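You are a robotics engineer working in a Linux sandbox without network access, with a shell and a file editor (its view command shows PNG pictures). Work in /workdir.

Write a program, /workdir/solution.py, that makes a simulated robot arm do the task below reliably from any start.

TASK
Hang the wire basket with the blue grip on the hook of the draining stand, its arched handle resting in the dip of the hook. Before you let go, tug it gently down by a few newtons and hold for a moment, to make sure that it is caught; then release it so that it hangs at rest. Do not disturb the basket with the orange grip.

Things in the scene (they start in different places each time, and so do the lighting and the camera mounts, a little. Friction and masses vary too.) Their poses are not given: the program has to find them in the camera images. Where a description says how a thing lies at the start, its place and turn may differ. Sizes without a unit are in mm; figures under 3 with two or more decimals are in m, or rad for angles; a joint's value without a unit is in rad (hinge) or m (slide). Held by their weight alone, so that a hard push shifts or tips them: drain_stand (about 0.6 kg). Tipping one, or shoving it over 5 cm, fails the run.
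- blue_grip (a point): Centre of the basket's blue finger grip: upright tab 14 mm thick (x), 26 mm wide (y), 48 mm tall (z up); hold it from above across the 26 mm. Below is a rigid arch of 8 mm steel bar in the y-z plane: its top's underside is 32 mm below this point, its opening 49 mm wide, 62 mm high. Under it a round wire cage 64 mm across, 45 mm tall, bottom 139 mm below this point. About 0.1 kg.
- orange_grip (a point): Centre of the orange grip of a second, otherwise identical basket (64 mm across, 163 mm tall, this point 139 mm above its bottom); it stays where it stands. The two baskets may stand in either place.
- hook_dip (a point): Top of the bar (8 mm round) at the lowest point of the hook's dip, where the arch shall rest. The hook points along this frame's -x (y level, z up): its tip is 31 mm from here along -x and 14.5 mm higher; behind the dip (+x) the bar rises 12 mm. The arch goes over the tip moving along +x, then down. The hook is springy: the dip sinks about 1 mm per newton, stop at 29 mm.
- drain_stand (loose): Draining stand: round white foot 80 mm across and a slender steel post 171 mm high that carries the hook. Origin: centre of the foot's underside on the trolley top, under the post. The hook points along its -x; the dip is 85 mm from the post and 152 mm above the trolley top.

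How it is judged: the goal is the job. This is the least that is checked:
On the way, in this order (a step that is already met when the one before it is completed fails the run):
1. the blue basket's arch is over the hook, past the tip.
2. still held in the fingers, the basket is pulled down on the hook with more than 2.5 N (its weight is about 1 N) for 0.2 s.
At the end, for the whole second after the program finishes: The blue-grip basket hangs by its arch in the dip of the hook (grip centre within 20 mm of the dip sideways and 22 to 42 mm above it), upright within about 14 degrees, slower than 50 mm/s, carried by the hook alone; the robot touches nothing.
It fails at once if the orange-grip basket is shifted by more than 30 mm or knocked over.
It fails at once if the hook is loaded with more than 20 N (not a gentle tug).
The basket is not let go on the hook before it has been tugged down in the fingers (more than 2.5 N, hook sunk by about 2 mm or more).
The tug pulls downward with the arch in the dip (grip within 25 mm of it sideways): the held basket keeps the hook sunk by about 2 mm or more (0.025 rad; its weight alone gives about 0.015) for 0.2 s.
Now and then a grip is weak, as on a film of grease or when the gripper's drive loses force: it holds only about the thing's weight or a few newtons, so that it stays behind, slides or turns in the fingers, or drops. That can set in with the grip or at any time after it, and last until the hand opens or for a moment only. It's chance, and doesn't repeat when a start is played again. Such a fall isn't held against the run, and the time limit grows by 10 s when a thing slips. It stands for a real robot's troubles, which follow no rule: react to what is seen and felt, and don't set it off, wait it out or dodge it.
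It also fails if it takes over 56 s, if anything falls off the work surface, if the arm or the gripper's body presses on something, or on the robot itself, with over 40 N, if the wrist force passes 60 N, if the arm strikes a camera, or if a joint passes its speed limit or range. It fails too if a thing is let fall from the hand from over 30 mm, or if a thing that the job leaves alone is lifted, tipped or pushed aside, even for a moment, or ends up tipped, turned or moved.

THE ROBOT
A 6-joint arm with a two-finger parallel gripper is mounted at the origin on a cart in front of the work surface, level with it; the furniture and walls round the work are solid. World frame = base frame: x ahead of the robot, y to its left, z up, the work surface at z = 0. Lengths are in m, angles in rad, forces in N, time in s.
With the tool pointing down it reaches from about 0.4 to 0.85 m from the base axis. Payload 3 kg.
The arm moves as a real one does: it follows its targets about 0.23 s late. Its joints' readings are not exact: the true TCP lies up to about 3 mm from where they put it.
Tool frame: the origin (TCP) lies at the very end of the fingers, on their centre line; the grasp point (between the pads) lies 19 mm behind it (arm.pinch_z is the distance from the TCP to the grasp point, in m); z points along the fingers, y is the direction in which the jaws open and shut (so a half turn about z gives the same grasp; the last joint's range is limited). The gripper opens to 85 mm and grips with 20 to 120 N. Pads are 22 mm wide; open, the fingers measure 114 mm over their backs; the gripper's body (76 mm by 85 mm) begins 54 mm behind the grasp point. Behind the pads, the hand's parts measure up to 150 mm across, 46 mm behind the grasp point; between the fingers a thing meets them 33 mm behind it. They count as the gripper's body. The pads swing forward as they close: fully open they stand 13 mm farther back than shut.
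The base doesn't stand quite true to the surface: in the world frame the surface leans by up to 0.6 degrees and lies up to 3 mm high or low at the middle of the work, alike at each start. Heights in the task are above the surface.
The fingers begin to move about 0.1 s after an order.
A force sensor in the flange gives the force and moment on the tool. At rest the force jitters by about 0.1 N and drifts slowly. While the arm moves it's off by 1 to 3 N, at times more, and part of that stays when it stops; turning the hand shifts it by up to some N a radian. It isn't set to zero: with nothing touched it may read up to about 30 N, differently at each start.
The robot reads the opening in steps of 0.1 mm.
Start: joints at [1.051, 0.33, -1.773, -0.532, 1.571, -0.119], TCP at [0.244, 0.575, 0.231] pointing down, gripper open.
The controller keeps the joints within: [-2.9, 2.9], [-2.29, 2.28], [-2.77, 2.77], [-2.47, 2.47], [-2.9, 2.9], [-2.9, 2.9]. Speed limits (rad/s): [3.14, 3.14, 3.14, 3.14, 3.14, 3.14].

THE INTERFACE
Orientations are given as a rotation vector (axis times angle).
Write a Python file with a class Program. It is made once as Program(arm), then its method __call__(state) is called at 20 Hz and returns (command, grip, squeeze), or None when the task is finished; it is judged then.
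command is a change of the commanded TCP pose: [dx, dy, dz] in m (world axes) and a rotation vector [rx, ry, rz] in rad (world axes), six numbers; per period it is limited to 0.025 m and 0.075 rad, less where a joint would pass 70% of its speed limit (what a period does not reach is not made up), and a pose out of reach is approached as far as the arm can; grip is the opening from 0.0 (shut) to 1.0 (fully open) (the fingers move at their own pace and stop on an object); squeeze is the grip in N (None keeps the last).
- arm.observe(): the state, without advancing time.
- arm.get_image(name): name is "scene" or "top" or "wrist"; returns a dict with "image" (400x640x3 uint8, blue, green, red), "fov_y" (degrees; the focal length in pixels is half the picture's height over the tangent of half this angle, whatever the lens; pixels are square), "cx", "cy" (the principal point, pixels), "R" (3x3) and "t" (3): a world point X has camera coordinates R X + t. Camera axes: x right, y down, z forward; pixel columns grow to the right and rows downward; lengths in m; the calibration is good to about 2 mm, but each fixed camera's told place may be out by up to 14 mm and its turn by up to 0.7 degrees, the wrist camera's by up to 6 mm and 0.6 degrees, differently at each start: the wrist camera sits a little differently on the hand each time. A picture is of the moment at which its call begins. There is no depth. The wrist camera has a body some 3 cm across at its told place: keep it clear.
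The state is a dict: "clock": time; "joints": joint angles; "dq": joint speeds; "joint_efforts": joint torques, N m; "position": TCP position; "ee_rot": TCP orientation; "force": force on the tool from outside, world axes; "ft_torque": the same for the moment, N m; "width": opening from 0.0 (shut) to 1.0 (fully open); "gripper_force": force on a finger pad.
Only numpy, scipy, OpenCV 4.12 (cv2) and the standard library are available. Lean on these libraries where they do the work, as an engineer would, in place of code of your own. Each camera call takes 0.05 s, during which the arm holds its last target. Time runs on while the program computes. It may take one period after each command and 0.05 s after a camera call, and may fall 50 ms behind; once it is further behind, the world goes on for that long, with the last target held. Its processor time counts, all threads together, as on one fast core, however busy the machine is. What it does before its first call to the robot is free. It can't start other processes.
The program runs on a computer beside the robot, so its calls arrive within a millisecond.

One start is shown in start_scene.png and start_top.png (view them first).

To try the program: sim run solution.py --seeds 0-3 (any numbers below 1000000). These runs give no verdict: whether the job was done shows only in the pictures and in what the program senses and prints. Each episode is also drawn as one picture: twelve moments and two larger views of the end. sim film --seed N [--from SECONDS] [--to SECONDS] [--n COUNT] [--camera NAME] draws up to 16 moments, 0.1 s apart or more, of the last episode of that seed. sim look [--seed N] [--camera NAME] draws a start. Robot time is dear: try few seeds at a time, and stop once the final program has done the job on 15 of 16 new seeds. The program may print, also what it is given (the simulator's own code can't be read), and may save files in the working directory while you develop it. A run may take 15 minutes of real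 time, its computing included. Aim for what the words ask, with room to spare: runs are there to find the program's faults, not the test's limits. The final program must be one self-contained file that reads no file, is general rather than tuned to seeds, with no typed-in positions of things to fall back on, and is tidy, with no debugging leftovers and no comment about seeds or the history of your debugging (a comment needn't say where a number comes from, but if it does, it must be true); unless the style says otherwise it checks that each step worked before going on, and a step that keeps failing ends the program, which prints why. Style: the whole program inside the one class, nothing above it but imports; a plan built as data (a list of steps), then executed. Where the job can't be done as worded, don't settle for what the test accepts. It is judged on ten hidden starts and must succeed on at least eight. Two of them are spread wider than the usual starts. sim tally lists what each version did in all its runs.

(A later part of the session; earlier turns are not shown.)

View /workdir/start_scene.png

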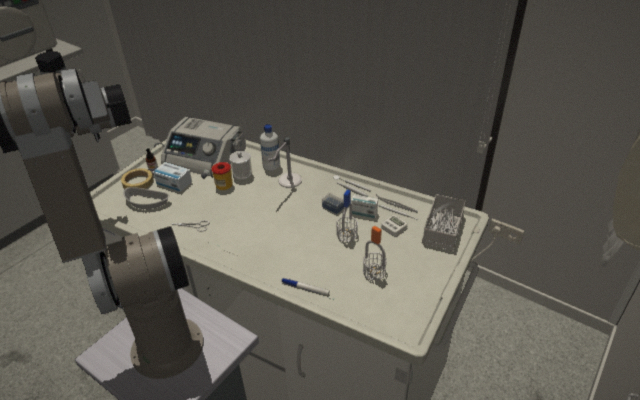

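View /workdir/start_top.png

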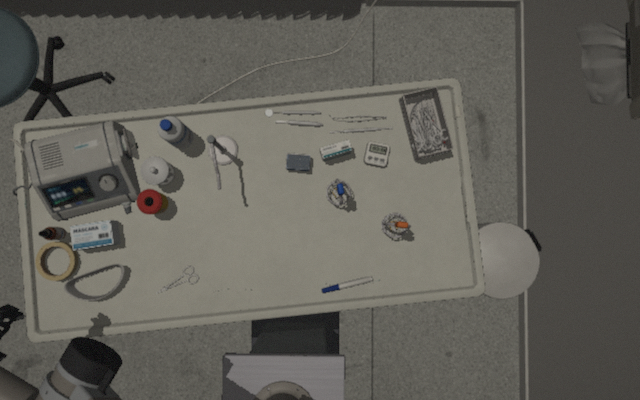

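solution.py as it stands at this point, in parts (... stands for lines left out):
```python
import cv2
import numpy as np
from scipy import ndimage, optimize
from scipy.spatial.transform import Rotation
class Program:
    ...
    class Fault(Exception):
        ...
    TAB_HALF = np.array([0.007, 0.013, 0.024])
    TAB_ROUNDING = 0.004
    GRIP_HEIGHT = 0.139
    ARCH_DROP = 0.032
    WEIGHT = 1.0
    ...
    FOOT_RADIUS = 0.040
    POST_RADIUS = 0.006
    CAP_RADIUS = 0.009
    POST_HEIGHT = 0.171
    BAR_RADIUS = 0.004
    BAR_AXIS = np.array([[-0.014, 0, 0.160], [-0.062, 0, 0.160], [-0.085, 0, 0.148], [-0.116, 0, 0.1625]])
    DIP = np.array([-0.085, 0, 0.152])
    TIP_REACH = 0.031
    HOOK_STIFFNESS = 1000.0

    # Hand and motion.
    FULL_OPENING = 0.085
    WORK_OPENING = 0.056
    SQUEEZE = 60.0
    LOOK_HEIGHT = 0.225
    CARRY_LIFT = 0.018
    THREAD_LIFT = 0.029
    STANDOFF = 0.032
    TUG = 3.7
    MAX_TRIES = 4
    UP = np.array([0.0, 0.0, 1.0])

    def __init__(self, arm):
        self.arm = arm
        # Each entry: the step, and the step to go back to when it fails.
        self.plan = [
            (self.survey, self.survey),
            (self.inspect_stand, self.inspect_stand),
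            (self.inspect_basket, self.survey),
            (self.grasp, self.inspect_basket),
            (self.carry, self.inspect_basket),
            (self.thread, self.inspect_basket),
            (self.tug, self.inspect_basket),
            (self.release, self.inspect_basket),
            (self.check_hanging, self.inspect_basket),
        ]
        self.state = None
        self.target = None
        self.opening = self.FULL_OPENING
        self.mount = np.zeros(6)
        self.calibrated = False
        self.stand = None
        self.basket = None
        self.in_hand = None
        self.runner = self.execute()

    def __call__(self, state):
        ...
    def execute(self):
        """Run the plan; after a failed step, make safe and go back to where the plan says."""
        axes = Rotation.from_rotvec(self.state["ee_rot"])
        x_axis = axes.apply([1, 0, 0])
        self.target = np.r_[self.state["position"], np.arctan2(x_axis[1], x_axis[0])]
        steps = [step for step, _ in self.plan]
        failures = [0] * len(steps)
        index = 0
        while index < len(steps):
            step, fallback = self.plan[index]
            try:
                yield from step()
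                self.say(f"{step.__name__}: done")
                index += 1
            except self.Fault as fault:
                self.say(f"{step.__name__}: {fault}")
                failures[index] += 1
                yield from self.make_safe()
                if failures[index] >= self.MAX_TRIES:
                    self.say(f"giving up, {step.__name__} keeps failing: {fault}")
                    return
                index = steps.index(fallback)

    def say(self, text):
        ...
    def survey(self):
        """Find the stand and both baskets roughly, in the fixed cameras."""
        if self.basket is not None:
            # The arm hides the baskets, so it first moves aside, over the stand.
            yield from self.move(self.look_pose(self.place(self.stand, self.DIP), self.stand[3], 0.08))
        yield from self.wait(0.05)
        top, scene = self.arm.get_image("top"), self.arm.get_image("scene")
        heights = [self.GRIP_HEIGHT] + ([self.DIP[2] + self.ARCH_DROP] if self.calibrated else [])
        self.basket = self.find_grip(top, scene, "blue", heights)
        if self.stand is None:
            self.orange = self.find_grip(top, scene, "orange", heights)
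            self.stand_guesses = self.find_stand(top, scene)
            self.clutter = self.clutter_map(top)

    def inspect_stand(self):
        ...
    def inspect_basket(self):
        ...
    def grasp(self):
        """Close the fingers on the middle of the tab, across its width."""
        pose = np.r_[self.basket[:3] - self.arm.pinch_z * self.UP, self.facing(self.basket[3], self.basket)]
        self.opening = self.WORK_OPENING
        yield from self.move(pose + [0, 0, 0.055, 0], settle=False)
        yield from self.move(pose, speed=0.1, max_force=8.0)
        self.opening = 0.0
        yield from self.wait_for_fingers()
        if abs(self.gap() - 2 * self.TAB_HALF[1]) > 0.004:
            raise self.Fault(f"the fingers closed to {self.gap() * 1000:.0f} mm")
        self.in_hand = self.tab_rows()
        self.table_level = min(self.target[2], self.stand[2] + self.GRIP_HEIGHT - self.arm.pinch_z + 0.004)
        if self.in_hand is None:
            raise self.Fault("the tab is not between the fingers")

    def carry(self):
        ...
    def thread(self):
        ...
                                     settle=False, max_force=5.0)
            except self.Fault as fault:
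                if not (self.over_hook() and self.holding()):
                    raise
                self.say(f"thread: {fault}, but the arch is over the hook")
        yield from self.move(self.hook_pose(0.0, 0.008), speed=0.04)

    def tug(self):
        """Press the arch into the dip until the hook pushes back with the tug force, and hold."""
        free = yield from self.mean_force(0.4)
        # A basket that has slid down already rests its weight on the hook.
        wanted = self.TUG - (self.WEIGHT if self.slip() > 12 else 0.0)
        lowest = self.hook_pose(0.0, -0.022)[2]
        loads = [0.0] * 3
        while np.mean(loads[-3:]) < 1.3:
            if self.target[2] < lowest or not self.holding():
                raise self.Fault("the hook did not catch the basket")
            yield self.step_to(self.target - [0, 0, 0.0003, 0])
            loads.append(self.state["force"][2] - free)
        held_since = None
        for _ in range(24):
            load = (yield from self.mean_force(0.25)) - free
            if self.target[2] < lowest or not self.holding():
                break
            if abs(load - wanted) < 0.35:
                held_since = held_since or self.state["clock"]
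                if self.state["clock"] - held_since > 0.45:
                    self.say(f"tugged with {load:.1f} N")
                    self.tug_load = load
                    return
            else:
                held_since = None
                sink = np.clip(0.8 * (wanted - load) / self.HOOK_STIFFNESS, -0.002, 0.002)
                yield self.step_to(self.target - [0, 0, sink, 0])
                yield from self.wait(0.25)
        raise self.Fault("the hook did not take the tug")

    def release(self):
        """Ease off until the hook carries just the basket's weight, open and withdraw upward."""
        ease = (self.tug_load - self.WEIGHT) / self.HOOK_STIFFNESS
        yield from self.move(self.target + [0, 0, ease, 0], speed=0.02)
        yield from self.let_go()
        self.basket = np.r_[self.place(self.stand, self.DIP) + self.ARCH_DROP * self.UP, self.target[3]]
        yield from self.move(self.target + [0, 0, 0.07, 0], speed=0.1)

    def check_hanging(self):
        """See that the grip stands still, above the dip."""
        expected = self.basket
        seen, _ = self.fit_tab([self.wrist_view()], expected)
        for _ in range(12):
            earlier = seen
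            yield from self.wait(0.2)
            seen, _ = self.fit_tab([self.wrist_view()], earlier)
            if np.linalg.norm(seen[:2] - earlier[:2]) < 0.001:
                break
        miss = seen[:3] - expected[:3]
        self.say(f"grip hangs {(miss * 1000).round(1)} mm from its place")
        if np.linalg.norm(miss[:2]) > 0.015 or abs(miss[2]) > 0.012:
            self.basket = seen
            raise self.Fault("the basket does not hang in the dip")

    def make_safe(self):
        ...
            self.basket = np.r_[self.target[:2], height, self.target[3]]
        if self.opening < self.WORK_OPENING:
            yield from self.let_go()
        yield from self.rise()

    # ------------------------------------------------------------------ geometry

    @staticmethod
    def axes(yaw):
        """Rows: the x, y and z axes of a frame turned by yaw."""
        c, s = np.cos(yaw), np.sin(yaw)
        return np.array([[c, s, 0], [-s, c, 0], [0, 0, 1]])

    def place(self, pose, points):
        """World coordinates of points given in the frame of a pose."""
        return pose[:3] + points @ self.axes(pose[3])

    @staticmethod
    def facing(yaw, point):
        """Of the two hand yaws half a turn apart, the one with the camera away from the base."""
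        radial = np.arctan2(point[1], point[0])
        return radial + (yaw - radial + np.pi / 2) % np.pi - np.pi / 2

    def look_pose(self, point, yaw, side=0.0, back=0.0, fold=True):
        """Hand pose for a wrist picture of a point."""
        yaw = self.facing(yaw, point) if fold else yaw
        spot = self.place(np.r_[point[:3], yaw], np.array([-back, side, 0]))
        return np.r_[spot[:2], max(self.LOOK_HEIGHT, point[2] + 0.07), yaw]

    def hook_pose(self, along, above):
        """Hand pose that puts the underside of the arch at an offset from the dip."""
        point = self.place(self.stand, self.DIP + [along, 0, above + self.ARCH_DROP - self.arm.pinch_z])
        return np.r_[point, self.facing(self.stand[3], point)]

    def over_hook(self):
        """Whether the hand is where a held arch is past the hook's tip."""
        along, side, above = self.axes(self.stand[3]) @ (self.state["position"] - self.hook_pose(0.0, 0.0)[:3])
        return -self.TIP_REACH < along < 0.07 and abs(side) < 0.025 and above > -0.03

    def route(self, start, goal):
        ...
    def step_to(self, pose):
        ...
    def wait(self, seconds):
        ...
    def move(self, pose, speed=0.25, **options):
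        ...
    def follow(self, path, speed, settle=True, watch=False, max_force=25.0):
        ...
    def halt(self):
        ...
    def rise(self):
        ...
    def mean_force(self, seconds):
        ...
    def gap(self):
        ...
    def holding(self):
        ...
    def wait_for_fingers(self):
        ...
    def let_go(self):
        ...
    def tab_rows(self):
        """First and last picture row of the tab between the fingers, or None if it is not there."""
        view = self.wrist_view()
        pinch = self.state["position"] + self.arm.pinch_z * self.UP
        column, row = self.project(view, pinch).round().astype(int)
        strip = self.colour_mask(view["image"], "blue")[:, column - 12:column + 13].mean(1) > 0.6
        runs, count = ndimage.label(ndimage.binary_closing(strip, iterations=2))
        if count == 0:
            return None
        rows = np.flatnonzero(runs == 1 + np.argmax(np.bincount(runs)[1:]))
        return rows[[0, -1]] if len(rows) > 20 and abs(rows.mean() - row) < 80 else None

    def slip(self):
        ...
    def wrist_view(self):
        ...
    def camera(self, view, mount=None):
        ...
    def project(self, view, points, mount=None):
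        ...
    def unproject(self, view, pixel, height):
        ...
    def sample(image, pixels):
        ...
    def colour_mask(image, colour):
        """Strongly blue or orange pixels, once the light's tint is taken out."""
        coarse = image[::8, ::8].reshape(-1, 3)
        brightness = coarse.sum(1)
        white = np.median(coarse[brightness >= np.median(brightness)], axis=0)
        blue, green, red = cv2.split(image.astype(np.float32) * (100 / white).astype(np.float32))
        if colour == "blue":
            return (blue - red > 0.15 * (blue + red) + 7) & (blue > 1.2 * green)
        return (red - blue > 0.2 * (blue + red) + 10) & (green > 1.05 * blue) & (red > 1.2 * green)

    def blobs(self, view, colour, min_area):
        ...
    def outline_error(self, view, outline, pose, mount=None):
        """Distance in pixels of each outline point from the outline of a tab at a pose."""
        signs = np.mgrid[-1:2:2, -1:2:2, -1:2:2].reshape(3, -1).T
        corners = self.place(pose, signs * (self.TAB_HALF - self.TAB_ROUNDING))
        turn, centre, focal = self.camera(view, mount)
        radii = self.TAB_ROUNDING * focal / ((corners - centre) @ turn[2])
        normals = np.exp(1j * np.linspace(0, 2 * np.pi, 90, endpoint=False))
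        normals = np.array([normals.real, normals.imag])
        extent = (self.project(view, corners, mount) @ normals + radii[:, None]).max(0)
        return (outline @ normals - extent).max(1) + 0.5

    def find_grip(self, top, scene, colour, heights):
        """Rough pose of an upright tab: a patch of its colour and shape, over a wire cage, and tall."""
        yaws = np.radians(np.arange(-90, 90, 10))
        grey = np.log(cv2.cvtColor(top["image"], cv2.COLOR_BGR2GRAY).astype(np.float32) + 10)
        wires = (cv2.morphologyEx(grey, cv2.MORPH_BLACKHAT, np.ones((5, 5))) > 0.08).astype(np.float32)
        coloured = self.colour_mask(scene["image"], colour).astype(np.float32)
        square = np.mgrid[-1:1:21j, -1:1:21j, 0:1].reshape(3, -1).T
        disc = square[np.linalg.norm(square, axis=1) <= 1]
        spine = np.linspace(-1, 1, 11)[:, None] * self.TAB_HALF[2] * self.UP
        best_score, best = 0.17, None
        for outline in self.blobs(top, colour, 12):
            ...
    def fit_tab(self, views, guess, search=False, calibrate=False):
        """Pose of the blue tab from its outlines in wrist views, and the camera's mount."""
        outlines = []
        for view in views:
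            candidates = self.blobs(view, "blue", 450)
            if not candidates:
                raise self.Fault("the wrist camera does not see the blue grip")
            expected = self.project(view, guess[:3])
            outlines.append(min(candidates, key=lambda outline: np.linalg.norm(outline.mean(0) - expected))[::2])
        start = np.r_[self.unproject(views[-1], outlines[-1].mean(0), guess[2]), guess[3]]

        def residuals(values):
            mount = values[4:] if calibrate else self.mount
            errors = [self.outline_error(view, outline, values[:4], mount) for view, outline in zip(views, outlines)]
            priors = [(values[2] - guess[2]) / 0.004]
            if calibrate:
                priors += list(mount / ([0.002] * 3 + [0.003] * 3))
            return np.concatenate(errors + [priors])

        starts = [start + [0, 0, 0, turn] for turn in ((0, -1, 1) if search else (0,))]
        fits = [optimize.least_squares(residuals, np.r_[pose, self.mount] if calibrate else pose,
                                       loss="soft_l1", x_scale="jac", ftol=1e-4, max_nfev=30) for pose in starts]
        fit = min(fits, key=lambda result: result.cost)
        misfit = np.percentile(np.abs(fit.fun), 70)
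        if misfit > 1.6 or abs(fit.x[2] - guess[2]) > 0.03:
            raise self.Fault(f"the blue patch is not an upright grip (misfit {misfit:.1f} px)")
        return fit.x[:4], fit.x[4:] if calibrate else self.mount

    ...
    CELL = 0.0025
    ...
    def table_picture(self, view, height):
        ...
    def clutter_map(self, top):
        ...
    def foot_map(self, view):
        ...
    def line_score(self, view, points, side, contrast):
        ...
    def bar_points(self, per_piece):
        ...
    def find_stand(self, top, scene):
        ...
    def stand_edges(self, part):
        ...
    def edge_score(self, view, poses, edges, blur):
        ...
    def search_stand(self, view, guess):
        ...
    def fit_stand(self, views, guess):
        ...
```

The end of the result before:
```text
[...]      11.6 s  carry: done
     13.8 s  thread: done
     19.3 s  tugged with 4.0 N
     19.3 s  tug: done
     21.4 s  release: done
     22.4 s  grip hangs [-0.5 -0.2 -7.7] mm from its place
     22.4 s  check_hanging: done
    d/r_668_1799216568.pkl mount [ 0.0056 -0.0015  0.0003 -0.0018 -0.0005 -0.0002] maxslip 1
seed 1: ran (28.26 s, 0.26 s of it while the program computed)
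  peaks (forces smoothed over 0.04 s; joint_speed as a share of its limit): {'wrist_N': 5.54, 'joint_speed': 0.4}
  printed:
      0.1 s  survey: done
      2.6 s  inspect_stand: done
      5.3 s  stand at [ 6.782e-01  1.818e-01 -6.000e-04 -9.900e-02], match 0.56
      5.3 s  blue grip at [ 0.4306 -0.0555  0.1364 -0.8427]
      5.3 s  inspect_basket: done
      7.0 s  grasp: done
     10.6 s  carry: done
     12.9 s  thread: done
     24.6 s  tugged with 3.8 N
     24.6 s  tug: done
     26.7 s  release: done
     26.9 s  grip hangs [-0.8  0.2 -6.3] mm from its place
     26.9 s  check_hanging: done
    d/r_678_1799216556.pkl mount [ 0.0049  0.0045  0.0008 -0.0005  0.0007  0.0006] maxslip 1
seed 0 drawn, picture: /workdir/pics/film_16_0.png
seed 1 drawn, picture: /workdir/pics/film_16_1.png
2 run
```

```bash
cd /workdir; python3 -c "import matplotlib" ; cat > pl.py <<'E'
import pickle,sys,numpy as np,cv2
rows=[]
for f in sys.argv[1:]:
    L,V,M,S,stand,mount=pickle.load(open(f,'rb'))
    t0=[t for t,m in M if m=='thread: done'][-1];t1=[t for t,m in M if m=='release: done'][-1]
    A=np.array([[s['clock'],s['position'][2],g[2],*s['force'],s['width']] for s,g in L if t0-.5<=s['clock']<=t1-.8])
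    z0=stand[2]+.152+.032-.0187
    im=np.full((330,1500,3),255,'u1');f0=A[11:18,3:6].mean(0)
    for k in range(-2,7):cv2.line(im,(0,250-k*35),(1500,250-k*35),(200,200,200) if k else (0,0,0))
    for k in range(15):cv2.line(im,(k*100,0),(k*100,330),(220,220,220))
    for y,c in (((z0-A[:,1])*500,(255,0,0)),((z0-A[:,2])*500,(255,200,150)),(A[:,3]-f0[0],(0,200,0)),(A[:,4]-f0[1],(0,200,200)),(A[:,5]-f0[2],(0,0,255))):
        cv2.polylines(im,[np.c_[(A[:,0]-A[0,0])*100,250-y*35].astype('i4')],False,c,1,16)
    cv2.putText(im,f,(5,15),0,.5,(0,0,0));rows.append(im)
cv2.imwrite('m.png',np.vstack(rows))
E
python3 pl.py d/r_*
```

View /workdir/m.png

View /workdir/pics/film_16_0.png

```text
Traceback (most recent call last):
  File "<string>", line 1, in <module>
    import matplotlib
ModuleNotFoundError: No module named 'matplotlib'
```

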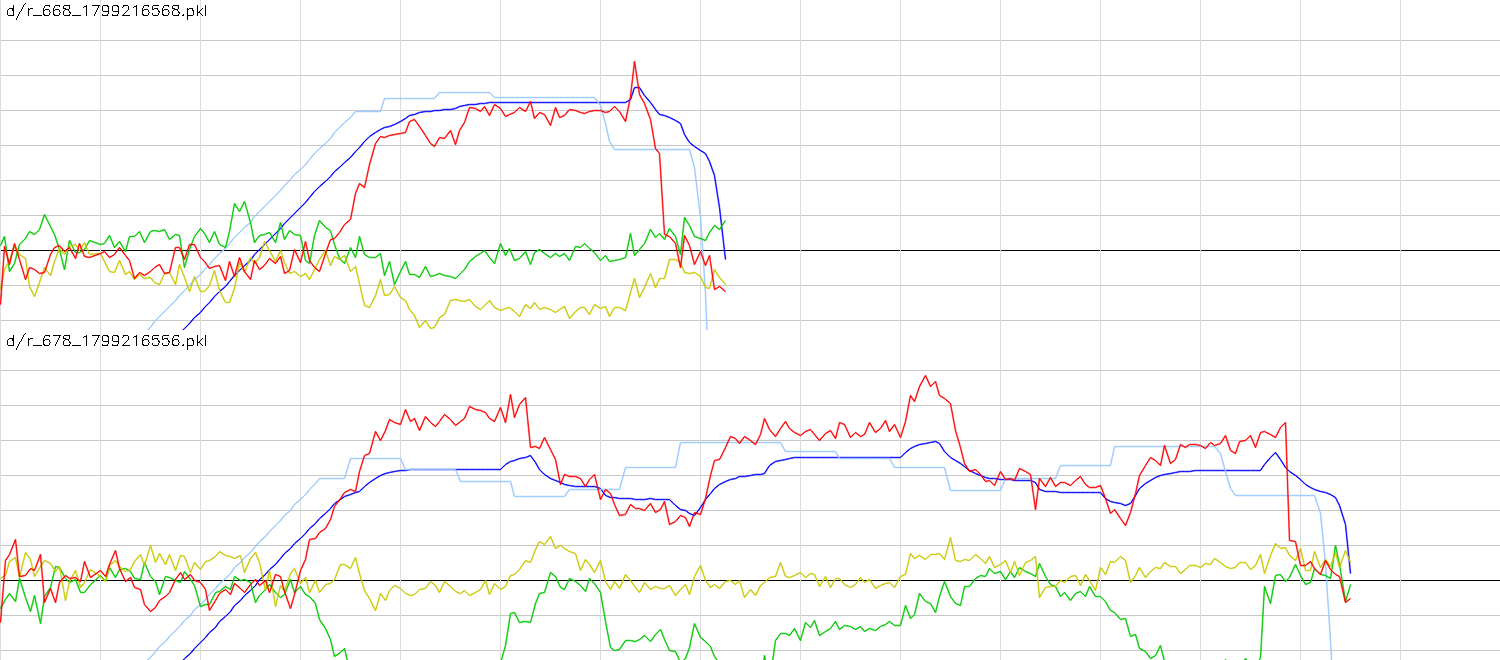

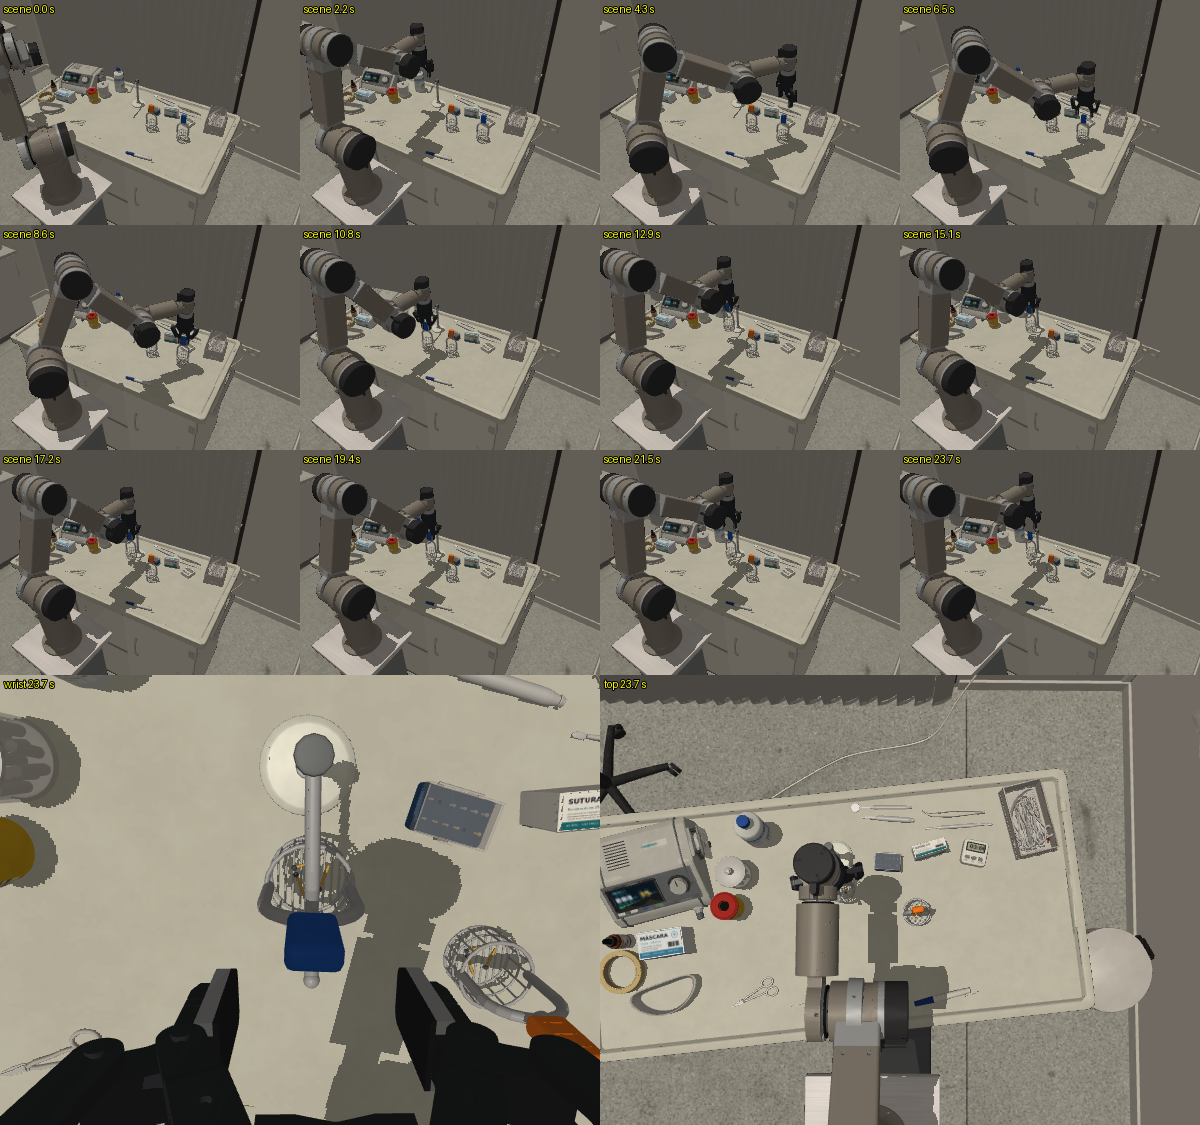

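```bash
cd /workdir; cat > ed.py <<'E'
s=open('solution.py').read()
def rep(a,b):
    global s
    assert s.count(a)==1,a
    s=s.replace(a,b)
a=s.index('    def tug(');b=s.index('    def check_hanging(')
s=s[:a]+'''    def tug(self):
        """Press the arch into the dip until the hook pushes back with the tug force, and hold.

        The hand only ever goes down: friction in the joints turns a small reversal into a jerk.
        """
        # A basket that has slid down already rests its weight on the hook.
        wanted = self.TUG - (self.WEIGHT if self.slip() > 12 else 0.0)
        lowest = self.hook_pose(0.0, -0.025)[2]
        readings = []
        while len(readings) < 12 or np.mean(readings[-3:]) - np.median(readings) < 1.2:
            if self.target[2] < lowest or not self.holding():
                raise self.Fault("the hook did not catch the basket")
            yield self.step_to(self.target - [0, 0, 0.00025, 0])
            readings.append(self.state["force"][2])
        free = np.median(readings[:-6])
        while self.target[2] > lowest and self.holding():
            yield from self.wait(0.25)
            load = (yield from self.mean_force(0.2)) - free
            if load > wanted - 0.4:
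                load = (yield from self.mean_force(0.5)) - free
            if load > wanted - 0.4:
                self.say(f"tugged with {load:.1f} N")
                return
            sink = np.clip(0.8 * (wanted - load) / self.HOOK_STIFFNESS, 0.0005, 0.002)
            yield self.step_to(self.target - [0, 0, sink, 0])
        raise self.Fault("the hook did not take the tug")

    def release(self):
        """Open the fingers and withdraw upward."""
        yield from self.let_go()
        self.basket = np.r_[self.place(self.stand, self.DIP) + self.ARCH_DROP * self.UP, self.target[3]]
        yield from self.move(self.target + [0, 0, 0.07, 0], speed=0.1)

'''+s[b:]
rep('TUG = 3.7','TUG = 4.0')
rep('''        if self.basket is not None:
            # The arm hides the baskets, so it first moves aside, over the stand.
            yield from self.move(self.look_pose(self.place(self.stand, self.DIP), self.stand[3], 0.08))
        yield from self.wait(0.05)
''','''        yield from self.move(self.home, speed=0.35)
''')
rep('''        steps = [step''','''        self.home = self.target.copy()
        steps = [step''')
rep('''        heights = [self.GRIP_HEIGHT] + ([self.DIP[2] + self.ARCH_DROP] if self.calibrated else [])
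        self.basket = self.find_grip(top, scene, "blue", heights)
''','''        self.basket = self.find_grip(top, scene, "blue", self.grip_heights())
''')
rep('"orange", heights)','"orange", [self.GRIP_HEIGHT])')
rep('''"""Find the stand and both baskets roughly, in the fixed cameras."""''','''"""Find the stand and both baskets roughly, in the fixed cameras, with the arm out of the way."""''')
rep('''    def over_hook(self):''','''    def grip_heights(self):
        """Heights that the blue grip can have: standing and, once it has been handled, hanging."""
        return [self.GRIP_HEIGHT] + ([self.DIP[2] + self.ARCH_DROP] if self.calibrated else [])

    def over_hook(self):''')
rep('''        start = np.r_[self.unproject(views[-1], outlines[-1].mean(0), guess[2]), guess[3]]

        def residuals(values):''','''
        def residuals(values, height):''')
rep('(values[2] - guess[2]) / 0.004','(values[2] - height) / 0.004')
rep('''        starts = [start + [0, 0, 0, turn] for turn in ((0, -1, 1) if search else (0,))]
''','''        starts = [np.r_[self.unproject(views[-1], outlines[-1].mean(0), height), guess[3] + turn]
                  for height in (self.grip_heights() if search else [guess[2]])
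                  for turn in ((0, -1, 1) if search else (0,))]
''')
rep('''if calibrate else pose,
''','''if calibrate else pose, args=(pose[2],),
''')
rep('abs(fit.x[2] - guess[2]) > 0.03','min(abs(fit.x[2] - pose[2]) for pose in starts) > 0.025')
open('solution.py','w').write(s)
E
python3 ed.py; rm d/r_*; cat solution.py tail.py > dev.py; sim run dev.py --seeds 2-7; python3 pl.py d/r_*
```

View /workdir/m.png

```text
seed 2: ran (23.43 s, 0.28 s of it while the program computed)
  peaks (forces smoothed over 0.04 s; joint_speed as a share of its limit): {'wrist_N': 3.23, 'joint_speed': 0.47}
  printed:
      0.5 s  survey: done
      3.4 s  inspect_stand: done
      6.3 s  stand at [ 5.806e-01  5.510e-02 -2.000e-04 -4.560e-02], match 0.58
      6.3 s  blue grip at [ 0.4066 -0.3466  0.1337 -0.4782]
      6.3 s  inspect_basket: done
      8.0 s  grasp: done
     12.1 s  carry: done
     14.4 s  thread: done
     20.2 s  tugged with 3.7 N
     20.2 s  tug: done
     21.8 s  release: done
     22.1 s  grip hangs [-1.8 -0.3 -9.5] mm from its place
     22.1 s  check_hanging: done
    d/r_580_1799217060.pkl mount [ 0.0078  0.      0.0004 -0.0001  0.003   0.0007] maxslip 3
seed 3: ran (21.96 s, 0.26 s of it while the program computed)
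  peaks (forces smoothed over 0.04 s; joint_speed as a share of its limit): {'wrist_N': 3.49, 'joint_speed': 0.61}
  printed:
      0.5 s  survey: done
      3.2 s  inspect_stand: done
      6.2 s  stand at [ 0.5812  0.0872  0.0032 -0.0416], match 0.56
      6.2 s  blue grip at [ 0.4165 -0.2341  0.137  -0.357 ]
      6.2 s  inspect_basket: done
      7.9 s  grasp: done
     11.6 s  carry: done
     13.9 s  thread: done
     18.8 s  tugged with 4.0 N
     18.8 s  tug: done
     20.4 s  release: done
     20.6 s  grip hangs [-0.1 -0.2 -6.3] mm from its place
     20.6 s  check_hanging: done
    d/r_581_1799216897.pkl mount [ 0.0015  0.0004  0.0003 -0.0015 -0.0006 -0.0004] maxslip 1
seed 4: stopped at 7.77 s: the force at the wrist passed 60 N (7.77 s, 0.29 s of it while the program computed)
  peaks (forces smoothed over 0.04 s; joint_speed as a share of its limit): {'wrist_N': 63.0, 'joint_speed': 0.42}
  printed:
      0.5 s  survey: done
      3.3 s  inspect_stand: done
      6.3 s  stand at [ 0.7066  0.1013 -0.0051 -0.0361], match 0.59
      6.3 s  blue grip at [ 0.57   -0.2456  0.1265 -0.6867]
      6.3 s  inspect_basket: done
seed 5: ran (43.35 s, 0.15 s of it while the program computed)
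  peaks (forces smoothed over 0.04 s; joint_speed as a share of its limit): {'wrist_N': 25.85, 'joint_speed': 0.43}
  printed:
      0.5 s  survey: done
      3.0 s  inspect_stand: done
      6.0 s  stand at [ 0.5979  0.1734 -0.0031 -0.0446], match 0.61
      6.0 s  blue grip at [ 0.4378 -0.1198  0.1277  0.8961]
      6.0 s  inspect_basket: done
      7.7 s  grasp: done
     11.6 s  carry: done
     13.8 s  thread: done
     18.9 s  tugged with 4.6 N
     18.9 s  tug: done
     20.4 s  release: done
     20.9 s  check_hanging: the blue patch is not an upright grip (misfit 2.5 px)
     23.2 s  blue grip at [ 0.5115  0.1799  0.1766 -0.4682]
     23.2 s  inspect_basket: done
     24.9 s  grasp: done
     24.9 s  carry: done
     25.9 s  thread: done
     30.4 s  tugged with 4.1 N
     30.4 s  tug: done
     32.0 s  release: done
     32.3 s  grip hangs [ -3.3   0.5 -12.6] mm from its place
     32.3 s  check_hanging: the basket does not hang in the dip
     33.9 s  blue grip at [ 0.5103  0.1776  0.1729 -0.0386]
     33.9 s  inspect_basket: done
     35.5 s  grasp: done
     35.5 s  carry: done
     36.2 s  thread: done
     40.1 s  tugged with 4.2 N
     40.1 s  tug: done
     41.8 s  release: done
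     42.0 s  grip hangs [-2.8  0.8 -7.7] mm from its place
     42.0 s  check_hanging: done
    d/r_597_1799217015.pkl mount [-0.0003 -0.0011  0.0002 -0.0002  0.0016  0.0001] maxslip 8
seed 6: ran (24.45 s, 0.25 s of it while the program computed)
  peaks (forces smoothed over 0.04 s; joint_speed as a share of its limit): {'wrist_N': 2.77, 'joint_speed': 0.51}
  printed:
      0.5 s  survey: done
      3.3 s  inspect_stand: done
      7.3 s  stand at [ 0.6158  0.1243  0.0039 -0.2947], match 0.60
      7.3 s  blue grip at [ 0.3975 -0.3763  0.1385 -1.2842]
      7.3 s  inspect_basket: done
      9.0 s  grasp: done
     14.2 s  carry: done
     16.5 s  thread: done
     21.2 s  tugged with 3.7 N
     21.2 s  tug: done
     22.9 s  release: done
     23.1 s  grip hangs [-1.7 -0.1 -5.1] mm from its place
     23.1 s  check_hanging: done
    d/r_615_1799217010.pkl mount [ 0.0036 -0.0013  0.0003  0.0005 -0.0012 -0.0005] maxslip 1
seed 7: ran (22.01 s, 0.31 s of it while the program computed)
  peaks (forces smoothed over 0.04 s; joint_speed as a share of its limit): {'wrist_N': 3.33, 'joint_speed': 0.42}
  printed:
      0.5 s  survey: done
      3.3 s  inspect_stand: done
      6.0 s  stand at [ 0.6636  0.1148  0.001  -0.1407], match 0.63
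      6.0 s  blue grip at [ 0.603  -0.1567  0.1339  0.6561]
      6.0 s  inspect_basket: done
      7.6 s  grasp: done
     11.5 s  carry: done
     13.7 s  thread: done
     18.8 s  tugged with 4.3 N
     18.8 s  tug: done
     20.4 s  release: done
     20.7 s  grip hangs [-1.1 -0.  -6.1] mm from its place
     20.7 s  check_hanging: done
    d/r_663_1799217097.pkl mount [ 0.0036  0.0018  0.0002 -0.0031  0.0024  0.0009] maxslip 1
seed 2 drawn, picture: /workdir/pics/film_22_2.png
seed 3 drawn, picture: /workdir/pics/film_22_3.png
seed 4 drawn, picture: /workdir/pics/film_22_4.png
seed 5 drawn, picture: /workdir/pics/film_22_5.png
seed 6 drawn, picture: /workdir/pics/film_22_6.png
seed 7 drawn, picture: /workdir/pics/film_22_7.png
6 run
```

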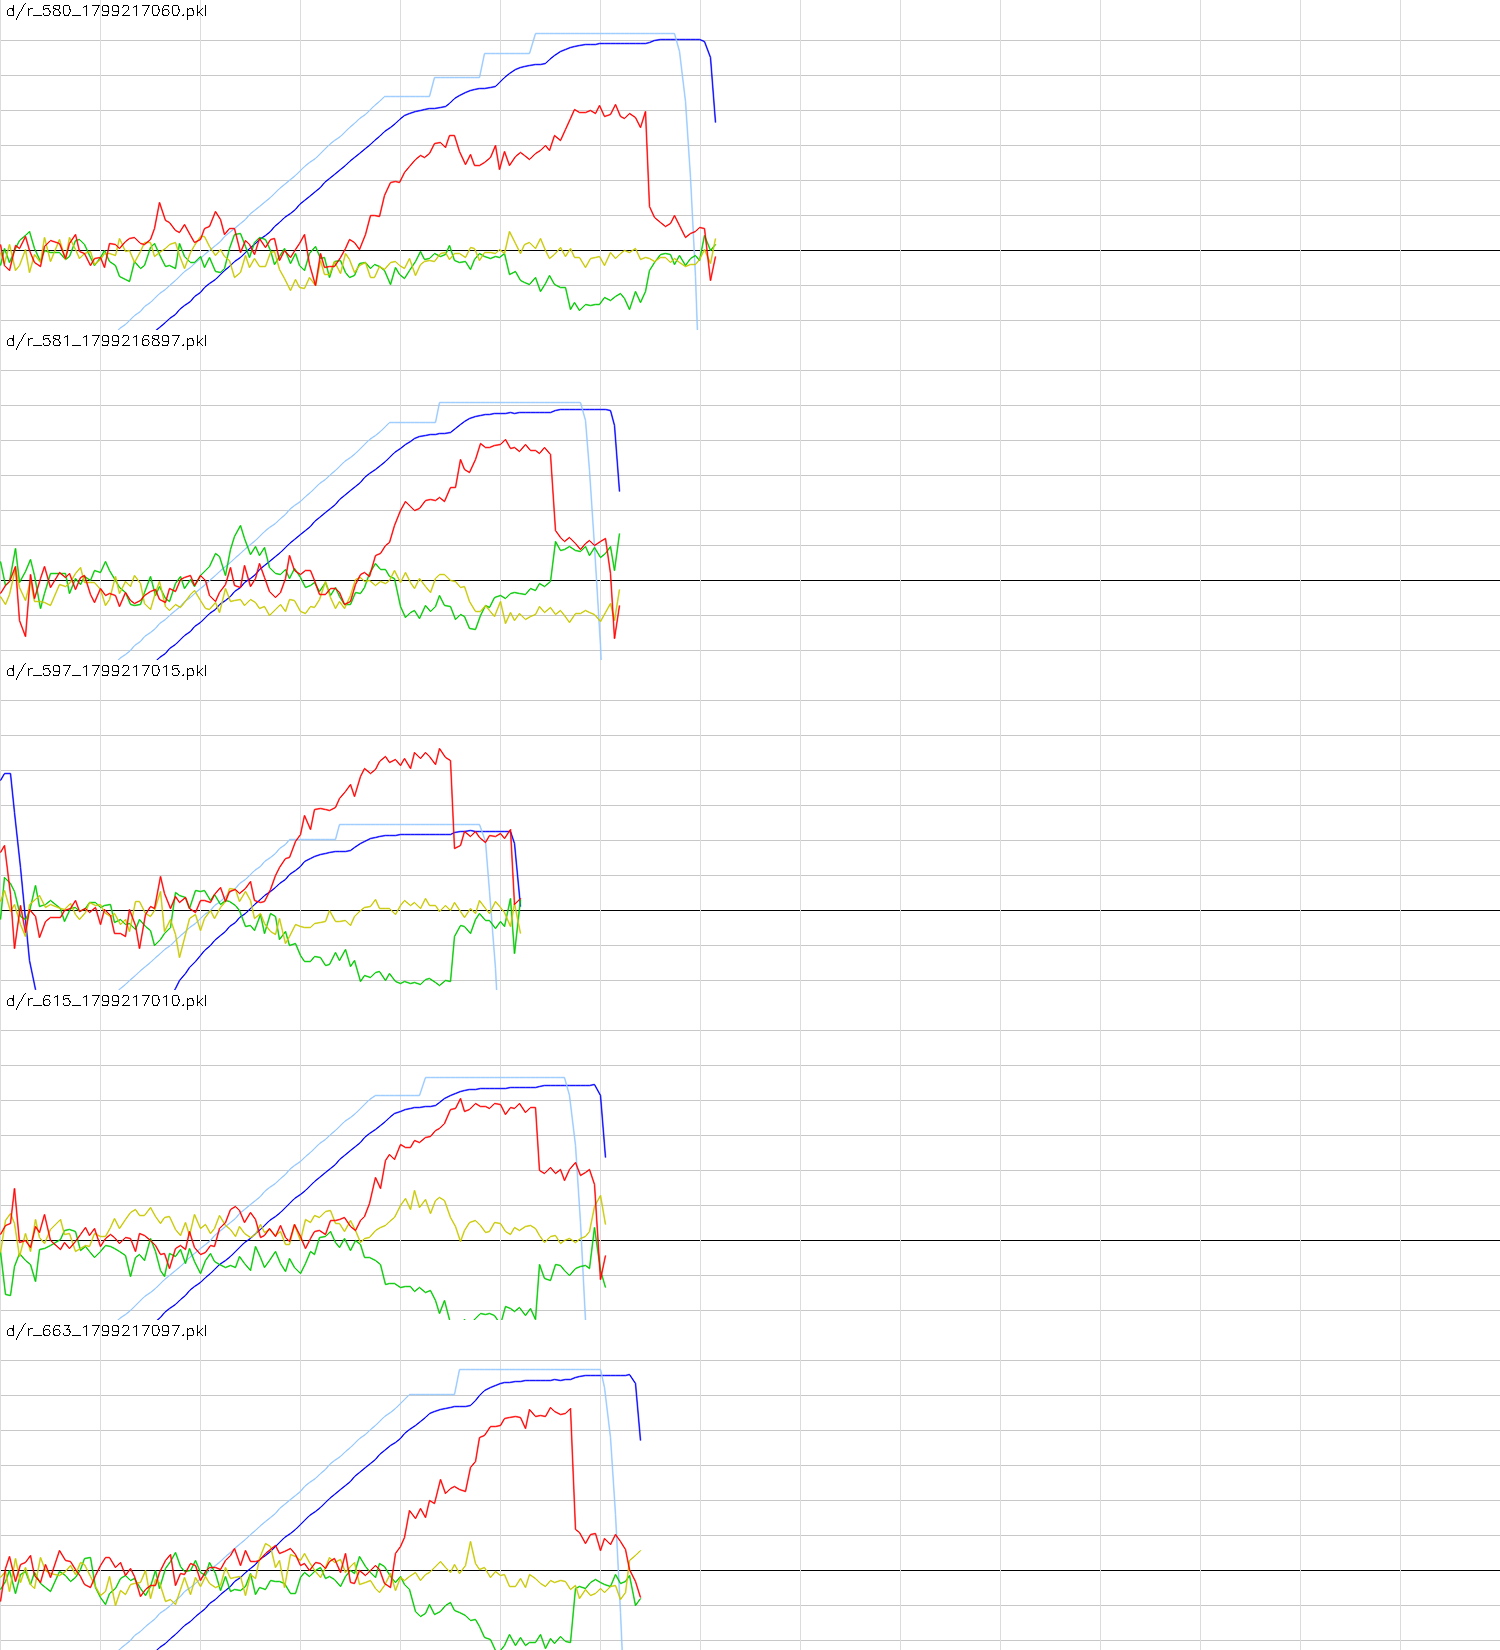

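```bash
cd /workdir; cat > c7.py <<'E'
import numpy as np,cv2,pickle,glob,time
from scipy import optimize
from solution import Program
np.set_printoptions(precision=4,suppress=True,linewidth=170)
out=[]
for f in sorted(glob.glob('d/r_*')):
    L,V,M,S,stand,mount=pickle.load(open(f,'rb'));P=Program(None);P.mount=mount
    t0=[t for t,m in M if m=='inspect_stand: done'][0];t1=[t for t,m in M if m=='inspect_basket: done'][0]
    vs=[dict(v,image=im) for t,im,v in V if t0<t<=t1];b=np.array([m for t,m in M if m.startswith('blue')][0][14:-1].split(),float)
    ol=[min(P.blobs(v,'blue',450),key=lambda o:np.linalg.norm(o.mean(0)-P.project(v,b[:3]))) for v in vs]
    def res(x):
        P.TAB_HALF=x[10:13];P.TAB_ROUNDING=x[13]
        return np.concatenate([P.outline_error(v,o,x[:4],x[4:10]) for v,o in zip(vs,ol)]+[x[4:10]/([.002]*3+[.003]*3),[(x[2]-stand[2]-.139)/.0001]])
    r=optimize.least_squares(res,np.r_[b,mount,.007,.013,.024,.004],x_scale='jac');print(f,r.x[10:]*1000,r.x[4:7]*1000,r.fun.std())
    v=vs[-1];c=P.project(v,b[:3]).astype(int);im=cv2.convertScaleAbs(v['image'],alpha=1.7);im2=im.copy();o=ol[-1].astype(int);im2[o[:,1],o[:,0]]=(0,255,0)
    g=[im for t,im,v in V if t>t1][0]
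    out.append(np.vstack([cv2.resize(im2[c[1]-50:c[1]+50,c[0]-50:c[0]+50],(330,330),interpolation=0),cv2.resize(cv2.convertScaleAbs(g[170:400,220:450],alpha=1.7),(330,330))]))
cv2.imwrite('m.png',np.hstack(out))
E
python3 c7.py
```

View /workdir/m.png

```text
d/r_580_1799217060.pkl [ 6.4907 12.4294 23.73    3.6725] [4.0991 0.2895 2.8532] 0.44997151096680865
d/r_581_1799216897.pkl [ 6.5194 12.6466 23.7819  3.6142] [0.0005 0.7285 0.6907] 0.37050994322868275
d/r_597_1799217015.pkl [ 6.1558 12.541  24.4041  3.5761] [-2.3921 -1.3267 -0.9089] 0.38873636797232036
d/r_615_1799217010.pkl [ 6.7869 12.633  24.0703  4.1866] [ 1.4613 -1.2366  0.8824] 0.3877753696778452
d/r_663_1799217097.pkl [ 6.4357 12.6582 23.3793  3.4554] [1.8896 1.5435 0.4005] 0.37551112516903234
```

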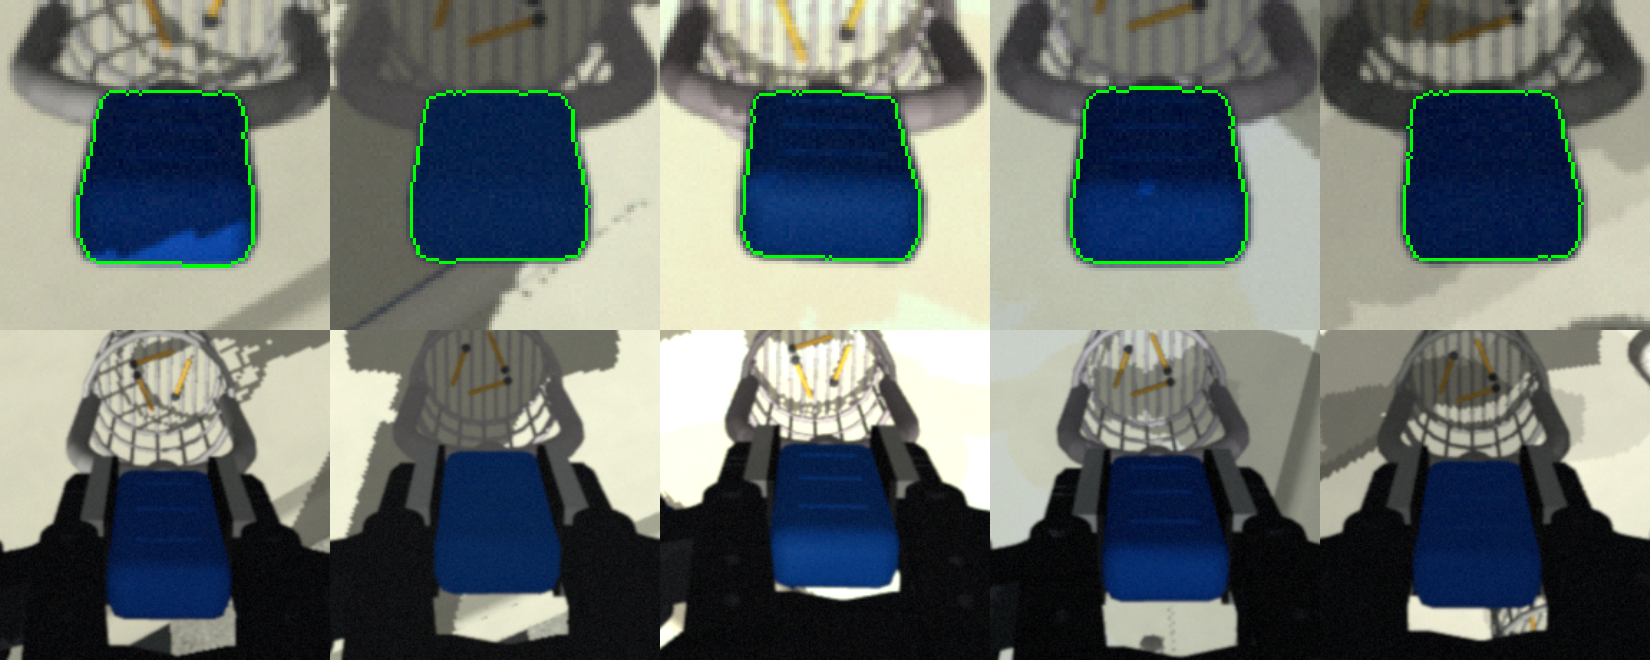

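```bash
cd /workdir; cat > ed.py <<'E'
s=open('solution.py').read()
def rep(a,b):
    global s
    assert s.count(a)==1,a
    s=s.replace(a,b)
a=s.index('    @staticmethod\n    def colour_mask(');b=s.index('        if colour == "blue"')
s=s[:a]+'''    @staticmethod
    def channels(image):
        """Blue, green and red with the light's tint and strength taken out."""
        coarse = image[::8, ::8].reshape(-1, 3)
        brightness = coarse.sum(1)
        white = np.median(coarse[brightness >= np.median(brightness)], axis=0)
        return cv2.split(image.astype(np.float32) * (100 / white).astype(np.float32))

    def colour_mask(self, image, colour):
        """Strongly blue or orange pixels."""
        blue, green, red = self.channels(image)
'''+s[b:]
rep('''(outline @ normals - extent).max(1) + 0.5
''','''(outline @ normals - extent).max(1)

    def sharpen(self, view, outline):
        """Move the points of a blue outline to where the blueness has fallen by half."""
        blue, _, red = self.channels(view["image"])
        along = np.roll(outline, -3, axis=0) - np.roll(outline, 3, axis=0)
        outward = along @ [[0, 1], [-1, 0]] / (np.linalg.norm(along, axis=1, keepdims=True) + 1e-6)
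        offsets = np.linspace(-2.5, 3.5, 13)
        profiles = self.sample(blue - red, outline[:, None] + offsets[:, None] * outward[:, None])
        inside, outside = profiles[:, :3].mean(1, keepdims=True), profiles[:, -3:].mean(1, keepdims=True)
        covered = np.clip((profiles - outside) / np.maximum(inside - outside, 5), 0, 1)
        return outline + (offsets[0] + np.trapezoid(covered, offsets))[:, None] * outward
''')
rep('''            outlines.append(min(candidates, key=lambda outline: np.linalg.norm(outline.mean(0) - expected))[::2])
''','''            nearest = min(candidates, key=lambda outline: np.linalg.norm(outline.mean(0) - expected))
            outlines.append(self.sharpen(view, nearest)[::2])
''')
rep('mount / ([0.002] * 3 + [0.003] * 3)','mount / 0.003')
rep('(values[2] - height) / 0.004','(values[2] - height) / 0.003')
rep('    SQUEEZE = 60.0\n','    SQUEEZE = 60.0\n    GRASP_RISE = 0.005\n')
rep('WORK_OPENING = 0.056','WORK_OPENING = 0.050')
rep('''        self.arm = arm
''','''        self.arm = arm
        # Height of the TCP over the grip's centre when holding it; the fingertips stay clear of the arch.
        self.hold = self.GRASP_RISE - arm.pinch_z
''')
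rep('self.basket[:3] - self.arm.pinch_z * self.UP','self.basket[:3] + self.hold * self.UP')
rep('self.GRIP_HEIGHT - self.arm.pinch_z + 0.004','self.GRIP_HEIGHT + self.hold + 0.004')
rep('self.ARCH_DROP - self.arm.pinch_z]','self.ARCH_DROP + self.hold]')
rep('pinch = self.state["position"] + self.arm.pinch_z * self.UP','centre = self.state["position"] - self.hold * self.UP')
rep('self.project(view, pinch)','self.project(view, centre)')
open('solution.py','w').write(s)
E
python3 ed.py; cat > c7.py <<'E'
import numpy as np,cv2,pickle,glob,time,types
from solution import Program
np.set_printoptions(precision=4,suppress=True,linewidth=170)
for f in sorted(glob.glob('d/r_*')):
    L,V,M,S,stand,mount=pickle.load(open(f,'rb'));P=Program(types.SimpleNamespace(pinch_z=.0187))
    t0=[t for t,m in M if m=='inspect_stand: done'][0];t1=[t for t,m in M if m=='inspect_basket: done'][0]
    vs=[dict(v,image=im) for t,im,v in V if t0<t<=t1];b=np.array([m for t,m in M if m.startswith('blue')][0][14:-1].split(),float);b[2]=.139
    b,P.mount=P.fit_tab(vs,b,calibrate=True)
    st,sc=P.fit_stand([dict(v,image=im) for t,im,v in V if t<=t0],stand)
    e=np.r_[P.place(st,P.DIP)+[0,0,.032],st[3]]
    h=P.fit_tab([dict(V[-1][2],image=V[-1][1])],e)[0]
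    print(f,b,P.mount*1000,st,round((b[2]-.139-st[2])*1000,1),((h-e)*1000).round(1))
E
python3 c7.py
```

```text
d/r_580_1799217060.pkl [ 0.4067 -0.3467  0.1362 -0.4747] [ 8.1242 -0.1661 -2.782  -0.408   1.8445  0.388 ] [ 0.581   0.0549  0.003  -0.046 ] -5.7 [-2.  -0.1 -9.7 -3. ]
d/r_581_1799216897.pkl [ 0.4164 -0.2339  0.1381 -0.3565] [ 1.29    0.1587 -0.9141 -2.7819 -0.839  -0.1912] [ 0.5813  0.0874  0.0044 -0.0416] -5.3 [-0.2 -0.1 -6.6  0.9]
d/r_597_1799217015.pkl [ 0.4379 -0.1199  0.1338  0.8861] [-0.7569 -0.7684 -5.1536 -0.7237  2.0934  0.4312] [ 0.5975  0.1733  0.0023 -0.0444] -7.4 [-2.6  0.8 -7.5 -1.7]
d/r_615_1799217010.pkl [ 0.3976 -0.3763  0.1388 -1.2751] [ 3.7981 -1.2831 -0.2486  0.9127 -0.8859 -0.3358] [ 0.6159  0.1243  0.0046 -0.2943] -4.8 [-2.  -0.  -6.  -4.4]
d/r_663_1799217097.pkl [ 0.6031 -0.157   0.1368  0.6648] [ 3.0987  2.2459 -2.1625 -4.3708  3.197   0.8247] [ 0.6636  0.1144  0.0033 -0.1414] -5.5 [-1.3 -0.  -6.   8.9]
```

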